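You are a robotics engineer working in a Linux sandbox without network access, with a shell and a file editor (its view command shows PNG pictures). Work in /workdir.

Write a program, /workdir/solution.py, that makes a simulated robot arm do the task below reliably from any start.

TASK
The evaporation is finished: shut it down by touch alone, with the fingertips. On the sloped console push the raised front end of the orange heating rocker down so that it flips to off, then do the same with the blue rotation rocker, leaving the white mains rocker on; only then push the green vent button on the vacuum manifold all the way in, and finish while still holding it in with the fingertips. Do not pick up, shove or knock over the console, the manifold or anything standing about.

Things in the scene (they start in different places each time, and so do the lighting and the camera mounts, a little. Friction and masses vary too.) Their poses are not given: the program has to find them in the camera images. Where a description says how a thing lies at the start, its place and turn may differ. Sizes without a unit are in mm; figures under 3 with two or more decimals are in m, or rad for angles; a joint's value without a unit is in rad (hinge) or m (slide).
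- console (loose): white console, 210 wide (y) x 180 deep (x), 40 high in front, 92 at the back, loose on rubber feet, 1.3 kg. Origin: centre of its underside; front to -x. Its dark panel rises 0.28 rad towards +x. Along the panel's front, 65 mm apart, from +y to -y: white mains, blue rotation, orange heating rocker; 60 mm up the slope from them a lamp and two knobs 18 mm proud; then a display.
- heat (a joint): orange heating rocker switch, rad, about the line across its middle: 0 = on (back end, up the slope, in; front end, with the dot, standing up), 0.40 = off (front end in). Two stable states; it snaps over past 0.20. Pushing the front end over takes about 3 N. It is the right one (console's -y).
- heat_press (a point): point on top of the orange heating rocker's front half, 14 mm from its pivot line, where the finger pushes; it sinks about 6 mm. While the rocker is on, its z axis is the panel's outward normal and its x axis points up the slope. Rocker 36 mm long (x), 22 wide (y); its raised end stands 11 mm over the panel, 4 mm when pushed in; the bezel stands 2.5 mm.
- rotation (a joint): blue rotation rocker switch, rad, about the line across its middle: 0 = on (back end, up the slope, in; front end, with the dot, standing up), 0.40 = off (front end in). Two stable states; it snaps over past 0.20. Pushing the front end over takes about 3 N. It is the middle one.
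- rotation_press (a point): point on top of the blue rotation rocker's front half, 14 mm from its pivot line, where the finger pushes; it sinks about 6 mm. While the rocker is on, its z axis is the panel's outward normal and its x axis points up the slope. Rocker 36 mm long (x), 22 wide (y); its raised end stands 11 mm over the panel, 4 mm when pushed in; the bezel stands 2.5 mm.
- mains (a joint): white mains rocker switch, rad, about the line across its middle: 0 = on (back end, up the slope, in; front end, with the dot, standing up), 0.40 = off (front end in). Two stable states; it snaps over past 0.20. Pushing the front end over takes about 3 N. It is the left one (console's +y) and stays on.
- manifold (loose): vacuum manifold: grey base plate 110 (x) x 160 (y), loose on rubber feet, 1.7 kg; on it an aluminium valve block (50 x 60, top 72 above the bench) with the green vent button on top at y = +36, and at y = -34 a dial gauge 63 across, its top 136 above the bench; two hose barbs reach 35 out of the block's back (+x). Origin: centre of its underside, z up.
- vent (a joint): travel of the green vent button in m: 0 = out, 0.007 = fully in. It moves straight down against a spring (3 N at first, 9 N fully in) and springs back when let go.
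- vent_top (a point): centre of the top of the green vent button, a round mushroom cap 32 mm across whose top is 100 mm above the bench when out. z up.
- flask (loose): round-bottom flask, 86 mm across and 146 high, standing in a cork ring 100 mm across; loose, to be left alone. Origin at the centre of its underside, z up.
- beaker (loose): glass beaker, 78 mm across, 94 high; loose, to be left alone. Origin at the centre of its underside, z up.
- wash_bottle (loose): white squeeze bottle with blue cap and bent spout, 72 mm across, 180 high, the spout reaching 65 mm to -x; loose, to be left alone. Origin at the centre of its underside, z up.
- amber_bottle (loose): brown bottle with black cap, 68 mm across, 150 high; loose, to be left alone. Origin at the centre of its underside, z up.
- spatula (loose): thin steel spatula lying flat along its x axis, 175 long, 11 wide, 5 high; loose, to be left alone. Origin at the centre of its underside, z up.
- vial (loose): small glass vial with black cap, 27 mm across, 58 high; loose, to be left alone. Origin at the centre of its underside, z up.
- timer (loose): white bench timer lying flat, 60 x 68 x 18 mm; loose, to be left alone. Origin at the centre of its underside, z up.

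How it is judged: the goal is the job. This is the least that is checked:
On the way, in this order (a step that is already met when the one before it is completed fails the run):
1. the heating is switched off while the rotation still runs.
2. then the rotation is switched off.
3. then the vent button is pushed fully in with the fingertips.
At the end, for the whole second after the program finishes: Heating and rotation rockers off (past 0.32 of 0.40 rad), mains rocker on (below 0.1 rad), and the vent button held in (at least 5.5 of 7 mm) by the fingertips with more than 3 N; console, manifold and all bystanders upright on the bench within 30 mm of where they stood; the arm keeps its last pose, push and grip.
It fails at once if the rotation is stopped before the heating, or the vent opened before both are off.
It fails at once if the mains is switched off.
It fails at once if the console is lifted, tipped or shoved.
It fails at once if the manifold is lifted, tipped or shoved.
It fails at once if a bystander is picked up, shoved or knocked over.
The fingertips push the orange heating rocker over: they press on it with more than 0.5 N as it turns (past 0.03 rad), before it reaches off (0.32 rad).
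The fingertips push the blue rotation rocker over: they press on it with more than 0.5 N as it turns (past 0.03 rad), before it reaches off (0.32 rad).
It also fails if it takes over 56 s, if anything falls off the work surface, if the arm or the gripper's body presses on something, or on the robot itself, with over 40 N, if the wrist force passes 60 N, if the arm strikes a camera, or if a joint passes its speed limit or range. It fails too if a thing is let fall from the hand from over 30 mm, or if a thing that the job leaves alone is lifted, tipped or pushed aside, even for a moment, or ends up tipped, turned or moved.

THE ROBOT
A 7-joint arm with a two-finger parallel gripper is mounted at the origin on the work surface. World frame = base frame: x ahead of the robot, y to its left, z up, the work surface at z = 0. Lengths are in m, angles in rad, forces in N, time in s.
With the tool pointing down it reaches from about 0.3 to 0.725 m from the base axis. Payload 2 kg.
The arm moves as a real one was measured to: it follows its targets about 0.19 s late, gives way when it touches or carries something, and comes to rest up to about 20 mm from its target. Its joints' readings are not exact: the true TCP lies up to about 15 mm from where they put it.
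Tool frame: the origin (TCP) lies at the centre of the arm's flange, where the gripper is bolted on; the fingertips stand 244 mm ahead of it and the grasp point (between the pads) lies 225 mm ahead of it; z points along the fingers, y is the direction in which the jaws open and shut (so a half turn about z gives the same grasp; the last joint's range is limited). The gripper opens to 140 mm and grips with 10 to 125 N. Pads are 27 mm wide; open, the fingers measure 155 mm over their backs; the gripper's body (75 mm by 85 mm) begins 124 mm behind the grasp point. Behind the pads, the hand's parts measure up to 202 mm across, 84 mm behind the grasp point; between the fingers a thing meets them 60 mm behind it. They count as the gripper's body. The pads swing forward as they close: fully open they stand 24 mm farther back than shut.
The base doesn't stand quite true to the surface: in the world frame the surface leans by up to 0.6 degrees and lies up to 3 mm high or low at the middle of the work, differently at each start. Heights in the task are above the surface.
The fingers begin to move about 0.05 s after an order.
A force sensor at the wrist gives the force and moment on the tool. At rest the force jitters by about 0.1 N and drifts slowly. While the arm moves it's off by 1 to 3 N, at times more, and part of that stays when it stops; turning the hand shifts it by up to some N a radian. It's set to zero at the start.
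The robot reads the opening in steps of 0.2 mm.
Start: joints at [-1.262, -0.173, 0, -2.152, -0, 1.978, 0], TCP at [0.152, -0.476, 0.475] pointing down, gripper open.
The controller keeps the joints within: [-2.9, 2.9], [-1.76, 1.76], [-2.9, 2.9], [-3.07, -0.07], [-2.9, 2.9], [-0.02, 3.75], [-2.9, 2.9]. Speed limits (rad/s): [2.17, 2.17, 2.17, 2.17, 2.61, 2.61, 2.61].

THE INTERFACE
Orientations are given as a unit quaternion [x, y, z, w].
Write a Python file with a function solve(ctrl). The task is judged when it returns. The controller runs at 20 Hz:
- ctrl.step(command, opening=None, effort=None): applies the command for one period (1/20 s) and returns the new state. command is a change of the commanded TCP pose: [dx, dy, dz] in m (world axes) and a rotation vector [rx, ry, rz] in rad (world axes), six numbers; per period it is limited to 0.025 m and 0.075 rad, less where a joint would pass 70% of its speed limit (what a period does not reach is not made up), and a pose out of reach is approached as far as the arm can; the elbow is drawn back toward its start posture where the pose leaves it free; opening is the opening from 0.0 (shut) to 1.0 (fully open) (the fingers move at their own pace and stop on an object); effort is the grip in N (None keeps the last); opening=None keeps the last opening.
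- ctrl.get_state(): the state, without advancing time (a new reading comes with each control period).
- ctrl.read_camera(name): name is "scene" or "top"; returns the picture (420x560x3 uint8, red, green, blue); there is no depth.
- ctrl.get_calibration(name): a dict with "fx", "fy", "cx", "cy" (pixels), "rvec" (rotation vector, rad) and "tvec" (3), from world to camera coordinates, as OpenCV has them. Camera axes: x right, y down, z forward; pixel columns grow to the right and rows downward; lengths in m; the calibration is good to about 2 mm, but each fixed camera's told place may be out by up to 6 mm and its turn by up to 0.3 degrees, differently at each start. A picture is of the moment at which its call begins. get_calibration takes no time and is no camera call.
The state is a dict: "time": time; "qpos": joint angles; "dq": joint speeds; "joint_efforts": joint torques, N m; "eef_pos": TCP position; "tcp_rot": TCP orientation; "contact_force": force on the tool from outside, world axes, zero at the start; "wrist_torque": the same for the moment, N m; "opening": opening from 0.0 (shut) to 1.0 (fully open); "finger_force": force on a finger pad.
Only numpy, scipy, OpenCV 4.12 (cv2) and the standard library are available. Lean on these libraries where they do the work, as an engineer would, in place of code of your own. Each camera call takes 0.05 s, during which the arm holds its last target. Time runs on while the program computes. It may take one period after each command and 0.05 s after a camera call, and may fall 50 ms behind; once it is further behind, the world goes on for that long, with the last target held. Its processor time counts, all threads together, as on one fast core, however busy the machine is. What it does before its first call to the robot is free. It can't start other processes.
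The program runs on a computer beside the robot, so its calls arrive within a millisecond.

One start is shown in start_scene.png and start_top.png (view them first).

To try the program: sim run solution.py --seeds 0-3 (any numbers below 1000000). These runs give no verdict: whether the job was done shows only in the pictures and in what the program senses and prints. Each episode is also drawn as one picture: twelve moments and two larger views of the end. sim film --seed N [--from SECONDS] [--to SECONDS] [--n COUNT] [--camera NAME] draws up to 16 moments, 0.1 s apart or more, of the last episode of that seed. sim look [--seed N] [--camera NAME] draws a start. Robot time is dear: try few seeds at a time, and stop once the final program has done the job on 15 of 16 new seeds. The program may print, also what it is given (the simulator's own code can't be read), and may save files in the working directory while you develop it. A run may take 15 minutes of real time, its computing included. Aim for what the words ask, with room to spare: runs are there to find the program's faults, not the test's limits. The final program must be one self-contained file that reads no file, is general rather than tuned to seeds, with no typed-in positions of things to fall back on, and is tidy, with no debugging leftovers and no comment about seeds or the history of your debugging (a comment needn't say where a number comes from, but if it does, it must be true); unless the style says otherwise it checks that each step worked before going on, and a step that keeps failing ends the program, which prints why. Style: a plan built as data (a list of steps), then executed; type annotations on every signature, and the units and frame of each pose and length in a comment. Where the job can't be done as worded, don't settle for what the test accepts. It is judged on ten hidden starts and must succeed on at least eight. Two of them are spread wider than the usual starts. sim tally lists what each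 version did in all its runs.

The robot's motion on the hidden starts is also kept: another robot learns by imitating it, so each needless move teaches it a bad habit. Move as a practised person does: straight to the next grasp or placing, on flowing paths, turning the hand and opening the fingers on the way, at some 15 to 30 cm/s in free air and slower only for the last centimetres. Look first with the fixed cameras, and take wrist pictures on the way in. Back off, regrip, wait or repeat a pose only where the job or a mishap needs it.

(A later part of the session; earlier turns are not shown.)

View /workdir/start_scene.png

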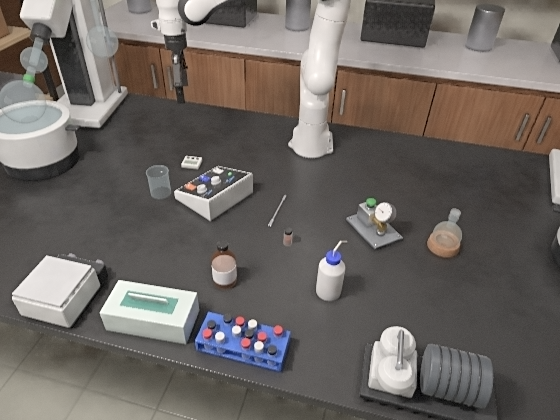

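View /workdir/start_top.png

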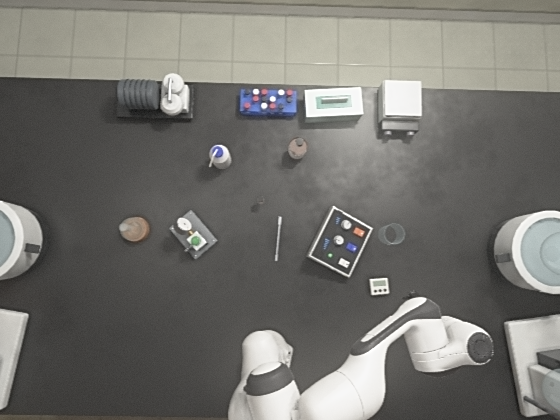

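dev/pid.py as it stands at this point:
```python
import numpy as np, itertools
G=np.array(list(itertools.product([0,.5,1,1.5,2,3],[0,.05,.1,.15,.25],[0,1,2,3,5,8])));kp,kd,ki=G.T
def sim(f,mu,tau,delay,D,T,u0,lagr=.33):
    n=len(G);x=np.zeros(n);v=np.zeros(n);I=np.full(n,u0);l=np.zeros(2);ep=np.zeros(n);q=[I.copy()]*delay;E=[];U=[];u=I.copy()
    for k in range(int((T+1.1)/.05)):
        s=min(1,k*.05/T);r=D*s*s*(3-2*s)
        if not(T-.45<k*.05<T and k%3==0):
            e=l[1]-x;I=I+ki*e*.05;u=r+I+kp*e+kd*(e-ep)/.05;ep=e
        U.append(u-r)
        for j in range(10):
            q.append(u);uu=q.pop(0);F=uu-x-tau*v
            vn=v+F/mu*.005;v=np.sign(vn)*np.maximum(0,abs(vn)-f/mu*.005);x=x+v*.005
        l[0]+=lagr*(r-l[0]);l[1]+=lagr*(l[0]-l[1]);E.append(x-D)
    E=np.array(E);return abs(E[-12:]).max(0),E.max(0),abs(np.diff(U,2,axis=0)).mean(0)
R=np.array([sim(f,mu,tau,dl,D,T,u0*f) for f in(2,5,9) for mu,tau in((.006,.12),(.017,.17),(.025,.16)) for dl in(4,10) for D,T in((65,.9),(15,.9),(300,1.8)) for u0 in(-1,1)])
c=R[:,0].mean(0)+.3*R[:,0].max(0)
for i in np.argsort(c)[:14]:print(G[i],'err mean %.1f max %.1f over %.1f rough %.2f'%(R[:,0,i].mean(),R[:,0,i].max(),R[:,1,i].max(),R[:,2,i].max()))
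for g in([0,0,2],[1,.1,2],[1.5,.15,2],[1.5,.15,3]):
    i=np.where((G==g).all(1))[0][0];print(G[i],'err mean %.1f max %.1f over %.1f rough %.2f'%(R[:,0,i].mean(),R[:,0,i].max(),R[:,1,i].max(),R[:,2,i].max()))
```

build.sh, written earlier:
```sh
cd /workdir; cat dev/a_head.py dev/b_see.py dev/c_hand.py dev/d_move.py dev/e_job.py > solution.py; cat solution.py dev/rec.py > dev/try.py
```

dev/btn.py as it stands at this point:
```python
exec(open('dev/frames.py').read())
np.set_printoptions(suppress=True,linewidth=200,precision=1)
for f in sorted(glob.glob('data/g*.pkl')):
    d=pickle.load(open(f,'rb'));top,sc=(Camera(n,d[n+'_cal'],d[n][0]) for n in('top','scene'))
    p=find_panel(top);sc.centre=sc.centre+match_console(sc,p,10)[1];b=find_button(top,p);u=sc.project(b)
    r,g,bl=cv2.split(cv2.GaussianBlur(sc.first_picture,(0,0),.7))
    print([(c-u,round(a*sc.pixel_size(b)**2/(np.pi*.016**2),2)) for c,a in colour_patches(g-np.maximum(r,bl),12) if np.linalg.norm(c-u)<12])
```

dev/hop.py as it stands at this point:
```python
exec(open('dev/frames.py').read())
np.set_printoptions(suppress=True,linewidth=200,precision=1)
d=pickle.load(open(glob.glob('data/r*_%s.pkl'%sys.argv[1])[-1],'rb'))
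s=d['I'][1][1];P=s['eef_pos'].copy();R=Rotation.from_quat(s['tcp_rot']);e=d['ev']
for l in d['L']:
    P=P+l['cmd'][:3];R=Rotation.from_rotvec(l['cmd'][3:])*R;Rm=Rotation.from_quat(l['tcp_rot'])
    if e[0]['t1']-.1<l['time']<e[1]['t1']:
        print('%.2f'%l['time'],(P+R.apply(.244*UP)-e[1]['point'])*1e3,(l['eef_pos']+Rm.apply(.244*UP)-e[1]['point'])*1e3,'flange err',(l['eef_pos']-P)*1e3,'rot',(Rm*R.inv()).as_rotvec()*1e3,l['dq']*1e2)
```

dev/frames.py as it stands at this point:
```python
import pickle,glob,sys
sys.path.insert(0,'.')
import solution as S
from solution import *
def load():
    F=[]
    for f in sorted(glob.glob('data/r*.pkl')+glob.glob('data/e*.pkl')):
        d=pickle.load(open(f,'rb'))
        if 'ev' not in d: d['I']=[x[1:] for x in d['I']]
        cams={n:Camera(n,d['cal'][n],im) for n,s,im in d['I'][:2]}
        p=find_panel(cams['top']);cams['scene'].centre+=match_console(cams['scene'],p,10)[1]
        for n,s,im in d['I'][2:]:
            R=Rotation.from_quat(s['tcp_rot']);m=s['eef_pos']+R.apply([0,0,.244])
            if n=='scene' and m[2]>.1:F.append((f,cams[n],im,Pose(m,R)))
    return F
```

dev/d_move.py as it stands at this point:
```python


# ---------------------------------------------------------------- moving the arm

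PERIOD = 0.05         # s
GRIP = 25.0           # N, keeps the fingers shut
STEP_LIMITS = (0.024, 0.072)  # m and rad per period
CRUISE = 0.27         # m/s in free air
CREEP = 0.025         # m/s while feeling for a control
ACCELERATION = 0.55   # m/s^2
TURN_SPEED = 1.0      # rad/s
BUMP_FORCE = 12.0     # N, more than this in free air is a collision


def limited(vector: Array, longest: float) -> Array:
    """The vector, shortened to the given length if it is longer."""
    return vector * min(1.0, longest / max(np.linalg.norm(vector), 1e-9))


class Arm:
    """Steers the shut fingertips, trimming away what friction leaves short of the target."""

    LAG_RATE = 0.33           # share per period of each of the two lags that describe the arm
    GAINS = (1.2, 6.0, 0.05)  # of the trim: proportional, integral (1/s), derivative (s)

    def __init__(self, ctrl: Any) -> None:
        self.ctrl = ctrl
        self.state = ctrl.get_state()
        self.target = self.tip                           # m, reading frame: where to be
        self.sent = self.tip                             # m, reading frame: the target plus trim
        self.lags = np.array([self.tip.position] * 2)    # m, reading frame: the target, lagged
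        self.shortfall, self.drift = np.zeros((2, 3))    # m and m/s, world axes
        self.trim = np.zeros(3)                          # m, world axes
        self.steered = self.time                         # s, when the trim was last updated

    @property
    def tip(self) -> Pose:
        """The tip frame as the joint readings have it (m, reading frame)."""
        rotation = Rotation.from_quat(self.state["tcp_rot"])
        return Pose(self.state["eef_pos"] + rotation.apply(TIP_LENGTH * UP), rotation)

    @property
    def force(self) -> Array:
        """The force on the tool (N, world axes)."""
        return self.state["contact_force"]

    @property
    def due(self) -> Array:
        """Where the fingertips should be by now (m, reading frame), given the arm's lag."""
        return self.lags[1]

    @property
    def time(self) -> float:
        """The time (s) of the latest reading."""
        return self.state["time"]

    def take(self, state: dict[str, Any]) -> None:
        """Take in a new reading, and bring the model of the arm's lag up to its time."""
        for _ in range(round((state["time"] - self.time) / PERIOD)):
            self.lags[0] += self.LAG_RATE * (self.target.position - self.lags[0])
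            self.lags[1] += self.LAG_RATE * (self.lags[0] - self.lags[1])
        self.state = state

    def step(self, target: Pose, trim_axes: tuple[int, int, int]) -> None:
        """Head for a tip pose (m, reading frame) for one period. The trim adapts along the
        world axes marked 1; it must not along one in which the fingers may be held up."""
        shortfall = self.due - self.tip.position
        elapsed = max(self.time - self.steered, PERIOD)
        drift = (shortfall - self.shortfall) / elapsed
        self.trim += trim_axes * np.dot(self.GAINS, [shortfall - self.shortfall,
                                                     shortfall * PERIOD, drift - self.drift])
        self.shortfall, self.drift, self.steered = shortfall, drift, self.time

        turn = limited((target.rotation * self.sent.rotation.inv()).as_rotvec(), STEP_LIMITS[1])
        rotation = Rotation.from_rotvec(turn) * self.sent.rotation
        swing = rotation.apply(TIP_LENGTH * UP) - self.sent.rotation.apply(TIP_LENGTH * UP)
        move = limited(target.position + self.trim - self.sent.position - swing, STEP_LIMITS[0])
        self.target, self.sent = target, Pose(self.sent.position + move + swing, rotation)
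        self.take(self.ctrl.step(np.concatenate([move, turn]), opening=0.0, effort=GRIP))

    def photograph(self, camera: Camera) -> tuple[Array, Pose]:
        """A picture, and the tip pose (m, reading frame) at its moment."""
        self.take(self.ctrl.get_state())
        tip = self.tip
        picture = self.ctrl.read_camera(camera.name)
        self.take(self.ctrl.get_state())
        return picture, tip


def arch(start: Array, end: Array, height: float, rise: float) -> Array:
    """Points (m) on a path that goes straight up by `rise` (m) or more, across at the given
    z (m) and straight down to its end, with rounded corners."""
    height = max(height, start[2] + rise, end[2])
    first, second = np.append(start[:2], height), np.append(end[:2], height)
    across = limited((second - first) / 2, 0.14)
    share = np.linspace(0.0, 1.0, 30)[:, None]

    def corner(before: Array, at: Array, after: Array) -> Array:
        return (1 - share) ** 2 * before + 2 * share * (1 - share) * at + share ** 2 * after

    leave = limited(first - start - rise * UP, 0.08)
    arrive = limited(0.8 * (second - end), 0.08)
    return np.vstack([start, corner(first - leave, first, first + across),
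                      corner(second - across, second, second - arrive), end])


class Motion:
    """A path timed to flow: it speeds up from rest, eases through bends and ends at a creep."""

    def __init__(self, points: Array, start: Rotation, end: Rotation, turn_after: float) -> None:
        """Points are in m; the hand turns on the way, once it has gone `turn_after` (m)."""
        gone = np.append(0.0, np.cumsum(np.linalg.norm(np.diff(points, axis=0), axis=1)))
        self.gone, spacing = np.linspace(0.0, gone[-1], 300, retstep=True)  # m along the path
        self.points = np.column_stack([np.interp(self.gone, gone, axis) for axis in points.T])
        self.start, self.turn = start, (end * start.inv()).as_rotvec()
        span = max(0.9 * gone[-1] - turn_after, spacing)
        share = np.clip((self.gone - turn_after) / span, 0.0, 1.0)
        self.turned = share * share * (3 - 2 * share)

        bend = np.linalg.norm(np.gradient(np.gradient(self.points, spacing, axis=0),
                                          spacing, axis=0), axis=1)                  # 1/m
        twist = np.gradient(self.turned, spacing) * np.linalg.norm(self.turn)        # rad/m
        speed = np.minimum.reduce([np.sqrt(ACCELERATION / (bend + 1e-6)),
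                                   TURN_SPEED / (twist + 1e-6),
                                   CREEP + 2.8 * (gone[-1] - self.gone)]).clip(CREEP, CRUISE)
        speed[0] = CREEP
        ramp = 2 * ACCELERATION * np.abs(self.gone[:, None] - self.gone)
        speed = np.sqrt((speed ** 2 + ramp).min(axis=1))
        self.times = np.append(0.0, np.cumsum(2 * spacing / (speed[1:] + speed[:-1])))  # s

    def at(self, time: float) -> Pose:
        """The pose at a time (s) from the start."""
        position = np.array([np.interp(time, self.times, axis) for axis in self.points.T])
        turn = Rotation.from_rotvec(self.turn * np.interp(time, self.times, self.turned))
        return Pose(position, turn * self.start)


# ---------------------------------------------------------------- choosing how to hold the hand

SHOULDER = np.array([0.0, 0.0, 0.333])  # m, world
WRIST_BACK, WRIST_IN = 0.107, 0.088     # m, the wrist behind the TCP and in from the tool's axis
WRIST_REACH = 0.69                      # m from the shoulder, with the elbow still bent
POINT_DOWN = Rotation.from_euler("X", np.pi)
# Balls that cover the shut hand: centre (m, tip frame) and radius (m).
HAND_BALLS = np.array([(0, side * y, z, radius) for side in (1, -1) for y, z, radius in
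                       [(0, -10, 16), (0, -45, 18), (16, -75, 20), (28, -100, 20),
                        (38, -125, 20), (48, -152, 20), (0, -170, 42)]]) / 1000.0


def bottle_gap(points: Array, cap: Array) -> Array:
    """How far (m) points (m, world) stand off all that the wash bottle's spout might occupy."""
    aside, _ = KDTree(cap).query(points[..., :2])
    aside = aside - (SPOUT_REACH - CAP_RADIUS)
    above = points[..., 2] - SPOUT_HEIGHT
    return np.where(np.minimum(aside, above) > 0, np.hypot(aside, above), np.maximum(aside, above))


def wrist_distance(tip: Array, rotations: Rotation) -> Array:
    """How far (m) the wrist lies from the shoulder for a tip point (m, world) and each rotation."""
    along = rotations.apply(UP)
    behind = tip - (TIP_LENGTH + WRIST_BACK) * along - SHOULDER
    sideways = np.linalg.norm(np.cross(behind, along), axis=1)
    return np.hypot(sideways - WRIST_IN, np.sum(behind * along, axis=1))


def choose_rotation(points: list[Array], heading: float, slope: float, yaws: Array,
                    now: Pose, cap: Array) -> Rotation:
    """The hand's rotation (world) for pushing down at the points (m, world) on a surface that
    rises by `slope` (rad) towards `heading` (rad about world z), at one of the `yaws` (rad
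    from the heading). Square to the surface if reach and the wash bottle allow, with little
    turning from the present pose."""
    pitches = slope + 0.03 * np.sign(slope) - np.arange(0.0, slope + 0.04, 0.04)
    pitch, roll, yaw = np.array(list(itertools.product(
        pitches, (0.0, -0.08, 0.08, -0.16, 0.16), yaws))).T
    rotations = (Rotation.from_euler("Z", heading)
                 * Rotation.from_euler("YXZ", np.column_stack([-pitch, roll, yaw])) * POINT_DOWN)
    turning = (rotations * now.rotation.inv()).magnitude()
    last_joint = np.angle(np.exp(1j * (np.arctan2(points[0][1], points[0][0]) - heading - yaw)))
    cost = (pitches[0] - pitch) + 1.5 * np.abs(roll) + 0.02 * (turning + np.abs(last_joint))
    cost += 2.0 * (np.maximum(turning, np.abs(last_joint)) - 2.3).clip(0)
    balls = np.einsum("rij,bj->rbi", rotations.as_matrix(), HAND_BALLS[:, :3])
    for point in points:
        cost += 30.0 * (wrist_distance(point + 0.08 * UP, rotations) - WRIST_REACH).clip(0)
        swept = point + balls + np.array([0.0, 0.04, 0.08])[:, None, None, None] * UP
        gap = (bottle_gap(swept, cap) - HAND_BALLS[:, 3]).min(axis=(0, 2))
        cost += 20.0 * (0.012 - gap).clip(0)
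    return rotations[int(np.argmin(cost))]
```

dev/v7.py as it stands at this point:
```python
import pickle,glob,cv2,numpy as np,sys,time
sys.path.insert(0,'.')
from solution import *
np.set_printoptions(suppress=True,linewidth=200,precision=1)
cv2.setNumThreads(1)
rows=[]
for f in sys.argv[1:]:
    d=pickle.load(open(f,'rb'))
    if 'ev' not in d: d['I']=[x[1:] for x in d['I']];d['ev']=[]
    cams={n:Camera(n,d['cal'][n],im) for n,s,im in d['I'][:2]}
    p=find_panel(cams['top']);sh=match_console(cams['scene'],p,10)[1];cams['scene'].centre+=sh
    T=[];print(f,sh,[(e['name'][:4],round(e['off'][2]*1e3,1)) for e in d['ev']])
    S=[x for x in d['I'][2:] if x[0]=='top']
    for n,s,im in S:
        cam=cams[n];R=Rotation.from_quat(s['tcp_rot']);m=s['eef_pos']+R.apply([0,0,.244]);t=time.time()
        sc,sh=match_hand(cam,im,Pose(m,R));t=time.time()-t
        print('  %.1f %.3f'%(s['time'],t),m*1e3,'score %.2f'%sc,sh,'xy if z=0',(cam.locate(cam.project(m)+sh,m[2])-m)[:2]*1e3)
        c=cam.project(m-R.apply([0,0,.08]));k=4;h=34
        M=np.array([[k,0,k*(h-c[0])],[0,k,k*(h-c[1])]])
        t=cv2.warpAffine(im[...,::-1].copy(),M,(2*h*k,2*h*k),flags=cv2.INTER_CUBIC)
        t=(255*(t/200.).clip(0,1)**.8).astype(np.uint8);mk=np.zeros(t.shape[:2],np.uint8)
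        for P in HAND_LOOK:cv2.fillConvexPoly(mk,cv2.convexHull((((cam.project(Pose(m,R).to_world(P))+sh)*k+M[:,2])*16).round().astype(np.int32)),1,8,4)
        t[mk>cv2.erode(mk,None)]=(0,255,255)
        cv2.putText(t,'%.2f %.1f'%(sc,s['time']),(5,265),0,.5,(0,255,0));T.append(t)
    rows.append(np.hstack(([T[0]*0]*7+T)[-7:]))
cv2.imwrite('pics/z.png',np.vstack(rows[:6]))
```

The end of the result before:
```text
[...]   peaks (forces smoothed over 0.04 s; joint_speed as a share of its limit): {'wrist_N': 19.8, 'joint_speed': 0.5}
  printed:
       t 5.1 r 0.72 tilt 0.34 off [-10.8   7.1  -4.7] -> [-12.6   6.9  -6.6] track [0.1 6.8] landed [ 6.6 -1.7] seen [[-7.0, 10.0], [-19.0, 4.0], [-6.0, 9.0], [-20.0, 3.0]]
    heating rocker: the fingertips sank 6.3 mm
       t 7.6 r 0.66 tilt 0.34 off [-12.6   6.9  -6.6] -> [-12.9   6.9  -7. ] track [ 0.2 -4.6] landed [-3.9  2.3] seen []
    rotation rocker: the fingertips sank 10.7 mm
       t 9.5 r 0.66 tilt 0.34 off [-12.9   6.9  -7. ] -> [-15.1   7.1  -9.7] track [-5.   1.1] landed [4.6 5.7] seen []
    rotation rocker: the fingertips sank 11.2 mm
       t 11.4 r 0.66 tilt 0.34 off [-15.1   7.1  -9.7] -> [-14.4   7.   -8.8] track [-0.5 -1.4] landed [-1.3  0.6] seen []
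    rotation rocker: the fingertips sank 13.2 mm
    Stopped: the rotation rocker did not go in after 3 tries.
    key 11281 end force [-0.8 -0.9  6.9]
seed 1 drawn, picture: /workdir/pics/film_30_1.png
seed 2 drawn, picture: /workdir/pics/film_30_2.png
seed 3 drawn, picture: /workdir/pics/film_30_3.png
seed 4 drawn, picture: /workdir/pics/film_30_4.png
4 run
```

```bash
cd /workdir; mkdir -p data/old; mv data/r157*.pkl data/old/; ls data/r*; cat > dev/tr2.py <<'E'
exec(open('dev/frames.py').read())
np.set_printoptions(suppress=True,linewidth=200,precision=1)
d=pickle.load(open(sorted(glob.glob('data/r*_%s.pkl'%sys.argv[1]))[-1],'rb'))
s=d['I'][1][1];P=s['eef_pos'].copy();R=Rotation.from_quat(s['tcp_rot']);e=d['ev'][int(sys.argv[4]) if len(sys.argv)>4 else 0];o=e['point']-e['applied']
for l in d['L']:
    P=P+l['cmd'][:3];R=Rotation.from_rotvec(l['cmd'][3:])*R;Rm=Rotation.from_quat(l['tcp_rot'])
    if float(sys.argv[2])<l['time']<float(sys.argv[3]):
        print('%.2f'%l['time'],(P+R.apply(.244*UP)-o)*1e3,(l['eef_pos']+Rm.apply(.244*UP)-o)*1e3,'cmd',l['cmd'][:3]*1e3,'F',l['contact_force'])
E
python3 dev/tr2.py 54382 0 6
```

```text
data/r16593_49368.pkl
data/r16593_74074.pkl
data/r16600_54382.pkl
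data/r16613_11281.pkl
0.25 [-493.  -637.5  164.7] [-495.3 -639.3  162.9] cmd [2.2 1.8 1.8] F [-0.  -0.2 -0. ]
0.30 [-489.8 -634.6  166.7] [-495.3 -639.3  162.9] cmd [3.2 3.  1.9] F [ 0.1 -0.2 -0.4]
0.35 [-485.2 -629.7  168.5] [-495.2 -639.3  162.9] cmd [4.6 4.9 1.9] F [-0.2 -0.4 -0.2]
0.40 [-479.  -622.7  170.4] [-494.8 -639.2  162.9] cmd [6.2 7.  1.8] F [-0.7 -0.4 -0.4]
0.45 [-471.8 -613.4  172.2] [-493.5 -638.7  163. ] cmd [7.2 9.2 1.8] F [-1.  -0.5 -0.7]
0.50 [-464.6 -602.   174. ] [-490.7 -637.8  163.3] cmd [ 7.3 11.2  1.7] F [-1.5 -1.4 -0.4]
0.55 [-458.1 -588.5  175. ] [-486.  -635.6  163.9] cmd [ 6.6 13.3  1.1] F [-1.4 -1.7  0.1]
0.60 [-453.  -574.6  175.6] [-479.4 -630.9  164.7] cmd [ 5.2 13.6  0.5] F [-1.3 -2.  -0.6]
0.65 [-449.2 -562.4  175.7] [-471.4 -623.4  165.6] cmd [ 4.  11.8  0.1] F [-1.2 -1.4 -0.2]
0.70 [-446.4 -552.6  175.4] [-462.8 -613.4  166.8] cmd [ 3.1  9.3 -0.4] F [ 0.8 -1.2 -0. ]
0.75 [-443.6 -545.3  174.4] [-454.6 -601.6  168.2] cmd [ 3.1  6.7 -1. ] F [ 1.1 -1.3 -0.5]
0.80 [-439.3 -539.7  172.9] [-447.6 -589.2  169.5] cmd [ 4.6  5.  -1.5] F [ 0.8 -0.1  0.8]
0.85 [-432.5 -534.1  171. ] [-442.1 -577.4  170.8] cmd [ 7.2  4.8 -1.9] F [0.9 0.5 0.3]
0.90 [-422.8 -527.1  169. ] [-437.8 -566.8  171.8] cmd [10.2  6.1 -2. ] F [0.6 0.3 0.5]
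0.95 [-410.6 -517.8  167.3] [-434.  -557.6  172.1] cmd [12.6  8.4 -1.7] F [-0.5  0.7  0.8]
1.00 [-397.3 -506.1  166.6] [-429.4 -549.4  171.8] cmd [13.7 10.7 -0.8] F [-1.3  0.4  1. ]
1.05 [-385.1 -492.9  166.8] [-423.3 -541.2  170.7] cmd [12.8 12.2  0.2] F [-1.6 -0.9  0.5]
1.10 [-375.  -479.8  168.3] [-414.8 -532.5  169.1] cmd [10.6 12.   1.5] F [-1.8 -1.2  0.3]
1.15 [-368.6 -467.5  170.7] [-404.1 -522.6  167.3] cmd [ 7.  11.2  2.3] F [-1.4 -1.7  0.8]
1.20 [-365.3 -456.7  173.5] [-392.3 -511.2  165.7] cmd [3.9 9.5 2.8] F [-1.  -0.9 -0.6]
1.25 [-363.4 -448.3  176.2] [-380.7 -498.8  164.8] cmd [2.5 7.2 2.6] F [ 0.9 -0.8 -1.3]
1.30 [-360.9 -441.3  177.8] [-370.7 -486.1  164.9] cmd [3.2 5.7 1.6] F [ 1.6 -0.9 -1.1]
1.35 [-355.7 -434.4  178. ] [-363.1 -474.   166. ] cmd [5.9 5.5 0. ] F [ 1.1  0.4 -1.5]
1.40 [-346.6 -426.1  176.4] [-357.9 -463.5  168. ] cmd [ 9.8  6.9 -1.7] F [ 1.7  0.2 -1.2]
1.45 [-334.  -415.2  173.5] [-353.9 -454.5  170.4] cmd [13.4  9.5 -3.1] F [ 0.2  0.4 -0.6]
1.50 [-319.6 -401.7  169.7] [-349.6 -446.6  172.6] cmd [15.2 12.1 -3.9] F [-0.6 -0.7  0.1]
1.55 [-305.8 -386.7  166.3] [-343.8 -438.7  173.7] cmd [14.6 13.6 -3.6] F [-1.5 -0.9  0.6]
1.60 [-294.6 -371.8  164.5] [-335.7 -429.6  173.4] cmd [12.  13.4 -2. ] F [-1.5 -1.2  0.4]
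1.65 [-286.8 -359.1  164.9] [-326.1 -418.   172. ] cmd [ 8.6 11.1  0.3] F [-1.4 -1.6  0.5]
1.70 [-280.4 -350.9  166.9] [-315.7 -404.1  169.6] cmd [7.2 6.7 1.8] F [-0.4 -1.5 -0.4]
1.75 [-275.  -346.3  170.4] [-305.5 -389.   166.9] cmd [6.3 3.1 3.2] F [ 0.7 -1.1 -0.6]
1.80 [-268.7 -343.3  174.8] [-296.5 -374.5  164.4] cmd [7.1 1.5 4.2] F [ 0.7  1.1 -1.2]
1.85 [-260.6 -338.8  178.8] [-288.6 -362.5  163.1] cmd [9.  3.  3.8] F [ 1.2  1.8 -1.9]
1.90 [-251.  -329.9  180.9] [-282.  -353.4  163.5] cmd [10.5  7.3  1.9] F [ 0.3  1.6 -0.5]
1.95 [-239.2 -316.8  180.3] [-276.1 -346.6  165.7] cmd [12.8 11.6 -0.9] F [-0.8  1.1 -1.2]
2.00 [-226.6 -300.   176.9] [-269.6 -341.   169. ] cmd [13.5 15.3 -3.7] F [-1.4  0.3 -0.5]
2.05 [-215.3 -281.5  171.8] [-261.7 -335.   172.4] cmd [12.2 17.  -5.4] F [-1.  -2.2  0.7]
2.10 [-206.5 -263.6  166.7] [-251.9 -327.2  174.6] cmd [ 9.7 16.4 -5.4] F [-1.  -2.3  1. ]
2.15 [-200.7 -248.6  163.5] [-240.9 -316.3  174.9] cmd [ 6.7 13.5 -3.6] F [-0.9 -2.8  1.3]
2.20 [-196.9 -238.4  163.3] [-230.4 -301.8  173. ] cmd [ 4.7  8.7 -0.5] F [-0.  -1.3  0.6]
2.25 [-191.4 -234.1  166.5] [-221.3 -285.   169.5] cmd [6.5 2.8 2.9] F [ 0.  -1.1  0.5]
2.30 [-183.5 -233.3  172. ] [-213.9 -268.1  165.6] cmd [ 8.8 -0.6  5.2] F [ 1.6  1.  -0.8]
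2.35 [-173.  -232.2  178.2] [-207.7 -253.7  162.5] cmd [11.4 -0.3  5.8] F [ 0.6  2.6 -1.7]
2.40 [-161.1 -226.6  183. ] [-201.  -242.9  161.4] cmd [12.9  4.2  4.4] F [-0.5  2.6 -1.9]
2.45 [-150.8 -215.6  184.6] [-193.5 -235.3  163. ] cmd [11.2  9.7  1.1] F [-0.7  1.6 -2.2]
2.50 [-141.8 -200.2  181.8] [-185.1 -229.7  167. ] cmd [ 9.9 14.1 -3.1] F [-0.8  0.2 -1.2]
2.55 [-133.9 -182.   175.2] [-175.6 -224.7  172. ] cmd [ 8.7 17.  -7. ] F [-1.1 -1.1  0.6]
2.60 [-128.1 -162.8  167.2] [-165.3 -218.7  176.3] cmd [ 6.7 18.  -8.4] F [-0.1 -2.2  2. ]
2.65 [-123.5 -145.   160.5] [-154.7 -210.3  178.2] cmd [ 5.4 16.6 -7. ] F [ 0.5 -2.5  2. ]
2.70 [-119.3 -130.7  157.8] [-146.  -198.3  177. ] cmd [ 5.  13.1 -3. ] F [ 0.4 -3.1  2.1]
2.75 [-111.1 -122.4  160.1] [-140. -183.  173.] cmd [9.  7.3 1.9] F [ 0.7 -0.9  0.3]
2.80 [ -98.1 -119.2  166.5] [-135.3 -165.8  167.4] cmd [13.8  2.1  6.1] F [-0.1 -0.5 -1.7]
2.85 [ -83.8 -118.7  175.1] [-131.  -148.5  162.4] cmd [15.  -0.4  8.3] F [-0.8  1.4 -2.3]
2.90 [ -68.8 -118.5  182.6] [-125.3 -133.4  159.7] cmd [15.6 -0.7  7.2] F [-2.2  3.2 -3.4]
2.95 [ -56.7 -114.6  185.9] [-116.  -122.8  160.2] cmd [12.8  3.1  3. ] F [-1.   2.  -2.6]
3.00 [ -51.2 -103.2  184.1] [-104.9 -116.   163.8] cmd [ 6.1 10.6 -2.1] F [-0.5  1.6 -1.4]
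3.05 [-47.  -86.5 176.6] [ -93.  -111.6  169.6] cmd [ 4.7 15.9 -7.8] F [ 0.1 -0.2  0.2]
3.10 [-44.2 -66.6 164.9] [ -80.9 -107.5  175.3] cmd [  3.3  19.3 -11.9] F [ 1.  -0.5  1.4]
3.15 [-42.1 -46.6 152.6] [ -69.7 -101.8  178.5] cmd [  2.5  19.4 -12.6] F [ 1.6 -2.5  3.6]
3.20 [-38.8 -29.1 143. ] [-60.8 -93.3 177.6] cmd [ 3.7 17.  -9.7] F [ 1.  -3.2  3.4]
3.25 [-32.2 -16.3 138.2] [-56.2 -81.3 172.5] cmd [ 7.  12.4 -5. ] F [ 0.4 -3.   2.4]
3.30 [-18.4 -10.1 138.1] [-53.3 -66.4 164. ] cmd [14.1  5.8 -0.3] F [ 0.5 -2.7  1.2]
3.35 [ -5.4 -10.1 141.5] [-50.7 -50.1 154.1] cmd [13.2 -0.3  3.3] F [ 0.5 -1.1 -0.5]
3.45 [ 14.3 -21.4 146.8] [-42.  -21.6 139.1] cmd [ 19.9 -11.7   5.2] F [-0.7  2.9 -1.7]
3.50 [ 17.1 -27.8 141.3] [-34.3 -11.3 135.3] cmd [ 2.9 -6.5 -5.5] F [-0.5  3.1 -1.7]
3.55 [ 16.3 -32.8 131.7] [-25.6  -5.5 133.5] cmd [-0.7 -5.1 -9.6] F [ 0.5  3.9 -0.8]
3.65 [  9.7 -26.3 109.6] [ -9.2  -7.5 131.3] cmd [ -6.7   6.5 -22.1] F [1.3 1.2 0.6]
3.70 [  3.4 -15.7  89. ] [ -3.8 -12.9 128.3] cmd [ -6.2  10.6 -20.6] F [ 2.5 -0.7  2.3]
3.75 [-0.8 -3.  69. ] [ -2.  -18.3 122.9] cmd [ -4.2  12.7 -19.9] F [ 0.1 -2.4  2.7]
3.85 [ 1.8 11.6 50.2] [ -2.3 -18.7 101.8] cmd [  2.6  14.7 -18.8] F [ 0.9 -2.3  2.4]
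3.90 [ 5.4 15.1 41.8] [ -4.8 -13.8  88.1] cmd [ 3.6  3.5 -8.5] F [-0.3 -1.7  0.6]
3.95 [11.6 10.4 42.2] [-7.1 -6.4 74.2] cmd [ 6.3 -4.7  0.4] F [ 0.3 -1.2  0.2]
4.05 [ 19.  -11.6  48.2] [-9.8 10.3 49.5] cmd [  7.4 -22.    6.1] F [ 0.8  0.7 -2.8]
4.10 [ 22.7 -24.8  51.3] [-10.2  15.7  40.9] cmd [  3.7 -13.3   3.1] F [ 0.3  2.9 -2.7]
4.15 [ 25.5 -33.6  52. ] [-10.2  16.2  35.5] cmd [ 2.8 -8.8  0.7] F [-2.3  4.2 -3.2]
4.20 [ 28.3 -34.1  48.9] [-7.  11.1 33.7] cmd [ 2.7 -0.5 -3.1] F [-1.6  3.8 -1.9]
4.25 [ 23.2 -25.6  41.4] [-1.   1.4 34.5] cmd [-5.1  8.5 -7.5] F [ 0.5  1.2 -1.2]
4.30 [13.7 -9.8 31. ] [ 5.1 -9.8 36.5] cmd [ -9.5  15.8 -10.3] F [ 1.5 -1.3  0.3]
4.35 [ 4.7  8.1 19.6] [  9.6 -18.9  37.8] cmd [ -9.1  17.9 -11.4] F [ 1.6 -3.7  1.8]
4.40 [-2.  22.6 10.3] [ 10.  -22.8  36.9] cmd [-6.7 14.5 -9.3] F [ 1.7 -4.9  1.9]
4.45 [-1.4 28.9  5.1] [  7.9 -19.9  33.1] cmd [ 0.6  6.3 -5.2] F [ 1.6 -3.5  2.2]
4.50 [ 1.2 24.6  5. ] [  4.5 -11.2  26.5] cmd [ 2.6 -4.3 -0.2] F [ 0.  -1.7  2. ]
4.55 [ 5.3 11.6  3.7] [-0.4  0.6 18.3] cmd [  4.1 -13.1  -1.3] F [ 0.2 -0.3 -0.8]
4.60 [12.7 -5.8  2.5] [-5.6 12.3 10.5] cmd [  7.4 -17.3  -1.3] F [-0.3  2.1 -1.2]
4.65 [ 21.1 -23.4   1.2] [-9.7 20.5  4.3] cmd [  8.3 -17.6  -1.3] F [-1.4  4.1 -1.3]
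4.70 [ 27.8 -35.9  -0. ] [-10.1  21.4   1.8] cmd [  6.7 -12.6  -1.3] F [-6.1  5.6  6.3]
4.75 [ 27.5 -36.1  -1.3] [-7.4 16.9  2.3] cmd [-0.3 -0.2 -1.3] F [-2.5  6.2  2.4]
4.80 [ 27.5 -36.1  -3.3] [-2.3  6.7  2.1] cmd [ 0.  0. -2.] F [-0.2  2.8  0.3]
4.85 [ 27.5 -36.1  -5.3] [ 3.8 -6.7  0.9] cmd [ 0.  0. -2.] F [0.5 0.6 0.2]
4.90 [ 27.5 -36.1  -7.3] [  8.6 -19.9  -1.3] cmd [ 0.  0. -2.] F [ 0.7 -1.8  0.3]
4.95 [ 27.5 -36.1  -9.3] [ 11.7 -30.7  -4.3] cmd [ 0.  0. -2.] F [ 0.9 -2.3 -0.3]
5.00 [ 27.5 -36.1 -11.3] [ 13.2 -38.   -7.7] cmd [ 0.  0. -2.] F [ 0.3 -2.3 -1.4]
5.05 [ 27.5 -36.1 -13.3] [ 13.4 -42.  -11. ] cmd [ 0.  0. -2.] F [ 0.  -2.1 -0.5]
5.10 [ 27.5 -36.1 -15.3] [ 12.9 -43.1 -14.1] cmd [ 0.  0. -2.] F [ 0.8 -1.8 -1. ]
5.15 [ 27.5 -36.1 -17.3] [ 11.9 -42.4 -16.6] cmd [ 0.  0. -2.] F [ 0.  -1.1 -0.4]
5.20 [ 27.5 -36.1 -19.3] [ 10.8 -40.9 -18.8] cmd [ 0.  0. -2.] F [ 0.1 -0.3 -0.8]
5.25 [ 27.5 -36.1 -21.3] [  9.7 -39.3 -20.5] cmd [ 0.  0. -2.] F [ 0.2  0.  -0.2]
5.30 [ 27.5 -36.1 -23.3] [  8.8 -37.8 -22. ] cmd [ 0.  0. -2.] F [ 0.5 -1.7  4.3]
5.35 [ 27.5 -36.1 -25.3] [  9.4 -37.8 -22.1] cmd [ 0.  0. -2.] F [-2.4 -1.6  4.2]
5.40 [ 27.5 -36.1 -27.3] [  9.4 -37.8 -22.2] cmd [ 0.  0. -2.] F [-2.8 -2.   6.5]
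5.45 [ 27.5 -36.1 -29.3] [  9.4 -37.8 -22.3] cmd [ 0.  0. -2.] F [-3.1 -2.3  8. ]
5.50 [ 23.2 -24.8 -28.9] [  9.4 -37.8 -22.4] cmd [-4.3 11.3  0.4] F [-3.8 -2.5  9.1]
5.55 [ 18.9 -13.5 -26.6] [  9.4 -37.6 -22.4] cmd [-4.3 11.4  2.3] F [-4.1 -4.1 10.4]
5.60 [ 14.7  -2.6 -22. ] [  9.4 -37.2 -22.4] cmd [-4.2 10.9  4.6] F [-3.7 -7.3 11.4]
5.65 [ 14.7  -2.6 -22. ] [  9.4 -36.6 -22.1] cmd [0. 0. 0.] F [ -3.  -11.7   8.9]
5.70 [ 14.7  -2.6 -22. ] [  9.2 -36.1 -21.8] cmd [0. 0. 0.] F [ -0.1 -13.    6.8]
5.75 [ 14.7  -2.6 -22. ] [  9.3 -35.  -21.4] cmd [0. 0. 0.] F [  0.6 -12.7   6.5]
5.80 [ 14.7  -2.6 -22. ] [  9.5 -33.7 -21. ] cmd [0. 0. 0.] F [  0.7 -12.    6.5]
5.85 [ 14.7  -2.6 -22. ] [  9.7 -32.5 -20.6] cmd [0. 0. 0.] F [  0.5 -12.1   6.6]
5.90 [ 14.7  -2.6 -22. ] [  9.8 -31.7 -20.3] cmd [0. 0. 0.] F [  0.5 -11.2   6.5]
5.95 [ 14.7  -2.6 -22. ] [  9.8 -31.4 -20.2] cmd [0. 0. 0.] F [  0.4 -11.5   6.4]
```

```bash
cd /workdir; cat > dev/id.py <<'E'
exec(open('dev/frames.py').read())
np.set_printoptions(suppress=True,linewidth=200,precision=3)
G=np.array(list(itertools.product([.006,.009,.012,.016,.02,.025,.032],[.06,.08,.1,.12,.14,.17,.2],[0,.01,.02,.04,.06,.08,.1],[0,2,4,6,9])));mu,tau,dl,f=G.T
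for fn in sorted(glob.glob('data/r*.pkl')+glob.glob('data/old/r*.pkl')):
    d=pickle.load(open(fn,'rb'));s=d['I'][1][1];P=s['eef_pos'].copy();R=Rotation.from_quat(s['tcp_rot']);U=[];X=[];T=[];x0=P+R.apply(.244*UP)
    for l in d['L']:
        if l['time']>d['ev'][0]['t0']+.1:break
        P=P+l['cmd'][:3];R=Rotation.from_rotvec(l['cmd'][3:])*R;U.append(P+R.apply(.244*UP)-x0);X.append(l['eef_pos']+Rotation.from_quat(l['tcp_rot']).apply(.244*UP)-x0);T.append(l['time'])
    U=np.array(U)*1e3;X=np.array(X)*1e3;T=np.array(T);x=np.zeros((len(G),3));v=x.copy();t=T[0]-.05;E=[]
    Uz=np.vstack([np.zeros(3),U])
    for k in range(len(T)):
        while t<T[k]-1e-6:
            u=Uz[np.searchsorted(T-.05,t-dl+1e-6)]
            vn=v+(u-x-tau[:,None]*v)/mu[:,None]*.005;v=np.sign(vn)*np.maximum(0,abs(vn)-(f/mu)[:,None]*.005);x=x+v*.005;t+=.005
        E.append(x-X[k])
    E=np.array(E);c=np.diff(E,axis=0).std(0)*3+E.std(0)*.5
    print(fn,[(G[c[:,a].argmin()],round(c[:,a].min(),1)) for a in range(3)])
E
python3 dev/id.py | sed 's/np.float64//g; s/array//g'
```

```text
data/old/r15702_74074.pkl [(([0.009, 0.12 , 0.1  , 2.   ]), (2.4)), (([0.032, 0.17 , 0.02 , 0.   ]), (3.4)), (([0.02, 0.2 , 0.  , 0.  ]), (2.6))]
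data/old/r15705_11281.pkl [(([0.006, 0.12 , 0.08 , 6.   ]), (5.0)), (([0.012, 0.14 , 0.1  , 2.   ]), (3.1)), (([0.012, 0.14 , 0.06 , 2.   ]), (1.9))]
data/old/r15708_49368.pkl [(([0.009, 0.1  , 0.06 , 9.   ]), (4.1)), (([0.016, 0.14 , 0.06 , 6.   ]), (3.8)), (([0.012, 0.17 , 0.08 , 0.   ]), (2.9))]
data/old/r15718_54382.pkl [(([0.006, 0.1  , 0.1  , 4.   ]), (4.8)), (([0.016, 0.14 , 0.08 , 6.   ]), (3.2)), (([0.009, 0.12 , 0.1  , 0.   ]), (2.2))]
data/r16593_49368.pkl [(([0.016, 0.12 , 0.06 , 2.   ]), (6.7)), (([0.009, 0.12 , 0.1  , 0.   ]), (6.2)), (([0.009, 0.12 , 0.1  , 2.   ]), (3.2))]
data/r16593_74074.pkl [(([0.009, 0.12 , 0.1  , 0.   ]), (3.7)), (([0.009, 0.1  , 0.1  , 2.   ]), (4.5)), (([0.012, 0.12 , 0.1  , 0.   ]), (4.8))]
data/r16600_54382.pkl [(([0.012, 0.1  , 0.08 , 4.   ]), (7.4)), (([0.012, 0.14 , 0.1  , 0.   ]), (5.7)), (([0.012, 0.12 , 0.08 , 0.   ]), (3.3))]
data/r16613_11281.pkl [(([0.012, 0.12 , 0.06 , 2.   ]), (7.0)), (([0.012, 0.12 , 0.1  , 2.   ]), (6.2)), (([0.012, 0.1  , 0.1  , 0.   ]), (4.4))]
```

```bash
cd /workdir; cat > dev/pid.py <<'E'
import numpy as np, itertools
G=np.array(list(itertools.product([0,.15,.3,.5,.7],[0,.03,.06,.1],[1,1.5,2,2.5,3,4],[0,1])));kp,kd,ki,mode=G.T
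def sim(f,mu,tau,delay,D,T,u0,g=1,tail=1.0):
    n=len(G);x=np.zeros(n);v=np.zeros(n);I=np.full(n,u0*1.);l=np.zeros(2);ep=np.zeros(n);q=[I.copy()]*delay;E=[];u=I.copy();m=0;mv=0;rq=[0]*18
    for k in range(int((T+tail)/.05)):
        s=min(1,(k+1)*.05/T);r=D*s*s*(3-2*s)
        e=np.where(mode,m,l[1])-x;I=I+g*ki*e*.05;u=r+I+g*(kp*e+kd*(e-ep)/.05);ep=e
        for j in range(10):
            q.append(u);uu=q.pop(0);F=uu-x-tau*v
            vn=v+F/mu*.005;v=np.sign(vn)*np.maximum(0,abs(vn)-f/mu*.005);x=x+v*.005
            rq.append(r);mv+=(rq.pop(0)-m-.115*mv)/.011*.005;m+=mv*.005
        l[0]+=.33*(r-l[0]);l[1]+=.33*(l[0]-l[1]);E.append(x-D)
    E=np.array(E);return abs(E[-4:]).max(0),E.max(0)
PL=((.006,.10,18),(.012,.12,20),(.016,.14,14),(.012,.10,18))
R=np.array([sim(f,*p,D,T,u0*f) for f in(2,5,9) for p in PL for D,T in((65,.9),(30,.9),(8,.9),(300,1.8)) for u0 in(-1,1)])
gm=np.array([np.max([sim(0,*p,20,.3,0,g,8)[0] for p in PL],0)<1 for g in(1,1.3,1.6,2,3)]).sum(0)
c=R[:,0].mean(0)+.3*R[:,0].max(0)
for m in(2,3,4,5):
  for i in [i for i in np.argsort(c) if gm[i]==m][:4]:print(m,G[i],'err mean %.1f max %.1f over %.1f'%(R[:,0,i].mean(),R[:,0,i].max(),R[:,1,i].max()))
E
python3 dev/pid.py
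```

```text
2 [0.5  0.03 4.   0.  ] err mean 0.7 max 2.3 over 1.6
2 [0.5  0.06 4.   0.  ] err mean 0.9 max 1.7 over 0.0
2 [0.5 0.  3.  0. ] err mean 0.8 max 2.9 over 1.2
2 [0.5  0.06 3.   0.  ] err mean 1.2 max 2.6 over -0.1
3 [0.3  0.06 4.   0.  ] err mean 0.9 max 2.6 over 0.9
3 [0.15 0.06 4.   0.  ] err mean 1.0 max 2.5 over 2.5
3 [0.5  0.03 3.   0.  ] err mean 1.1 max 2.3 over -0.1
3 [0.3  0.06 3.   0.  ] err mean 1.2 max 3.5 over 0.1
4 [0.3  0.03 4.   0.  ] err mean 1.0 max 3.0 over 2.8
4 [0.3  0.03 3.   0.  ] err mean 1.1 max 3.4 over 0.5
4 [0.3  0.03 3.   1.  ] err mean 1.1 max 4.4 over 4.4
4 [0.3  0.03 2.5  1.  ] err mean 1.1 max 4.5 over 4.5
5 [0.15 0.03 3.   0.  ] err mean 1.3 max 4.1 over 2.0
5 [0.15 0.03 2.5  1.  ] err mean 1.2 max 4.8 over 4.8
5 [0.15 0.03 2.   1.  ] err mean 1.3 max 4.9 over 4.9
5 [0.15 0.03 3.   1.  ] err mean 1.3 max 4.9 over 4.9
```

```bash
cd /workdir; mv data/r*.pkl data/old/; sed -i 's/GAINS = (1.2, 6.0, 0.05)/GAINS = (0.3, 3.0, 0.03)/' dev/d_move.py; sh dev/build.sh;  sim run dev/try.py --seeds 1-2; sed -i 's/(\[T\[0\]\*0\]\*7+T)//' dev/v6.py; python3 dev/v6.py data/r*.pkl data/old/r16613*
```

View /workdir/pics/z.png

```text
seed 1: ran (13.95 s)
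  peaks (forces smoothed over 0.04 s; joint_speed as a share of its limit): {'wrist_N': 16.69, 'joint_speed': 0.43}
  printed:
       t 4.3 r 0.60 tilt 0.31 off [-5.2 17.8 -7.2] -> [-5.5 17.7 -7.4] track [ 2.1 -1.6] landed [-2.5 -0.1] seen [[-3.0, 20.0], [-3.0, 19.0], [-4.0, 20.0], [-5.0, 19.0]]
    heating rocker: the fingertips sank 6.6 mm
       t 6.8 r 0.59 tilt 0.32 off [-5.5 17.7 -7.4] -> [-5.8 17.7 -7.6] track [-1.7  4.1] landed [ 4.2 -1.4] seen []
    rotation rocker: the fingertips sank 6.0 mm
       t 11.6 r 0.48 tilt 0.01 off [-12.9  15.7  -5.3] -> [-14.1  15.7  -6.3] track [ 0.5 -0.1] landed [-0.7 -0.2] seen [[-16.0, 16.0], [-20.0, 15.0], [-18.0, 15.0]]
    vent button: the fingertips sank 6.7 mm
    key 74074 end force [-4.2  1.1 15.8]
seed 2: ran (15.4 s, 0.05 s of it while the program computed)
  peaks (forces smoothed over 0.04 s; joint_speed as a share of its limit): {'wrist_N': 19.71, 'joint_speed': 0.33}
  printed:
       t 5.7 r 0.67 tilt 0.31 off [-2.2  7.9 -6.3] -> [-2.   7.9 -6. ] track [-0.1  0.4] landed [ 0.2 -0.4] seen [[-0.0, 8.0], [-2.0, 8.0], [-2.0, 9.0], [-2.0, 8.0]]
    heating rocker: the fingertips sank 6.7 mm
       t 8.1 r 0.60 tilt 0.30 off [-2.   7.9 -6. ] -> [-1.5  7.8 -5.5] track [-2.3 -0.3] landed [0.6 1.7] seen []
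    rotation rocker: the fingertips sank 6.1 mm
       t 13.0 r 0.56 tilt 0.01 off [ 5.4 11.4 -8.1] -> [ 8.6 13.  -5.2] track [0.4 0.2] landed [3.7 1.8] seen [[10.0, 14.0], [10.0, 14.0], [11.0, 13.0]]
    vent button: the fingertips sank 7.0 mm
    key 54382 end force [-4.9  2.4 18.9]
seed 1 drawn, picture: /workdir/pics/film_32_1.png
seed 2 drawn, picture: /workdir/pics/film_32_2.png
2 run
data/r16751_74074.pkl [-4.7  1.7] [('heat', np.float64(-7.4)), ('rota', np.float64(-7.6)), ('vent', np.float64(-6.3))]
  1.8 0.051 [ 467.9 -335.1  221.2] score 0.67 [6.3 1.7] xy if z=0 [ 5.  22.5]
  2.0 0.062 [ 495.7 -325.1  199.9] score 0.62 [6.7 1.7] xy if z=0 [ 4.4 23.2]
  2.2 0.066 [ 510.6 -322.8  174.8] score 0.63 [7.  1.7] xy if z=0 [ 4.  24.2]
  2.4 0.061 [ 510.7 -325.5  141. ] score 0.67 [6.7 1.3] xy if z=0 [ 2.4 22.9]
  9.3 0.065 [450.2  52.4 196.1] score 0.52 [ 5.7 -0.7] xy if z=0 [-7.  16.3]
  9.5 0.065 [447.6  98.9 189.9] score 0.57 [ 5.3 -1.3] xy if z=0 [-10.3  15. ]
  9.7 0.064 [447.6 139.6 172.6] score 0.56 [ 5.3 -1. ] xy if z=0 [-8.5 15.4]
  12.6 0.062 [456.  165.5  99.8] score 0.49 [ 4.7 -2. ] xy if z=0 [-13.1  13.3]
data/r16762_54382.pkl [ 2.  -1.3] [('heat', np.float64(-6.0)), ('rota', np.float64(-5.5)), ('vent', np.float64(-5.2))]
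  3.2 0.070 [602.2 114.9 228.7] score 0.62 [2.7 2. ] xy if z=0 [7.2 8.5]
  3.5 0.067 [625.6 147.9 207.7] score 0.58 [3.  1.3] xy if z=0 [3.9 8.8]
  3.6 0.093 [634.7 156.6 178. ] score 0.59 [3.  1.7] xy if z=0 [5.2 9. ]
  3.9 0.056 [644.  157.8 141.5] score 0.58 [2.7 1.7] xy if z=0 [5.2 8.2]
  10.4 0.047 [ 488.2 -228.9  194.1] score 0.57 [3.3 3.7] xy if z=0 [16.7 16.5]
  10.7 0.040 [ 472.  -274.   189.7] score 0.58 [3.3 4. ] xy if z=0 [18.8 17.8]
  10.8 0.038 [ 457.5 -313.4  172.4] score 0.56 [3.  3.7] xy if z=0 [17.5 16.8]
  14.0 0.039 [ 454.5 -337.    97.3] score 0.54 [3.  3.3] xy if z=0 [15.4 16.6]
data/old/r16613_11281.pkl [-1.3 -3. ] [('heat', np.float64(-6.6)), ('rota', np.float64(-7.0)), ('rota', np.float64(-9.7)), ('rota', np.float64(-8.8))]
  3.3 0.058 [666.5  25.7 235.1] score 0.67 [4.3 0.7] xy if z=0 [ 0.5 12.1]
  3.5 0.052 [681.9  92.3 187.2] score 0.52 [ 3.  -2.7] xy if z=0 [-12.3   6.1]
  3.7 0.058 [703.   87.6 182.2] score 0.51 [4.  0.7] xy if z=0 [ 0.5 11. ]
  3.9 0.050 [723.4  51.3 160.8] score 0.46 [ 2.7 -3. ] xy if z=0 [-12.9   4.6]
  12.4 0.043 [672.5  45.5  56.5] score 0.26 [ 2.7 -1. ] xy if z=0 [-5.6  6.8]
```

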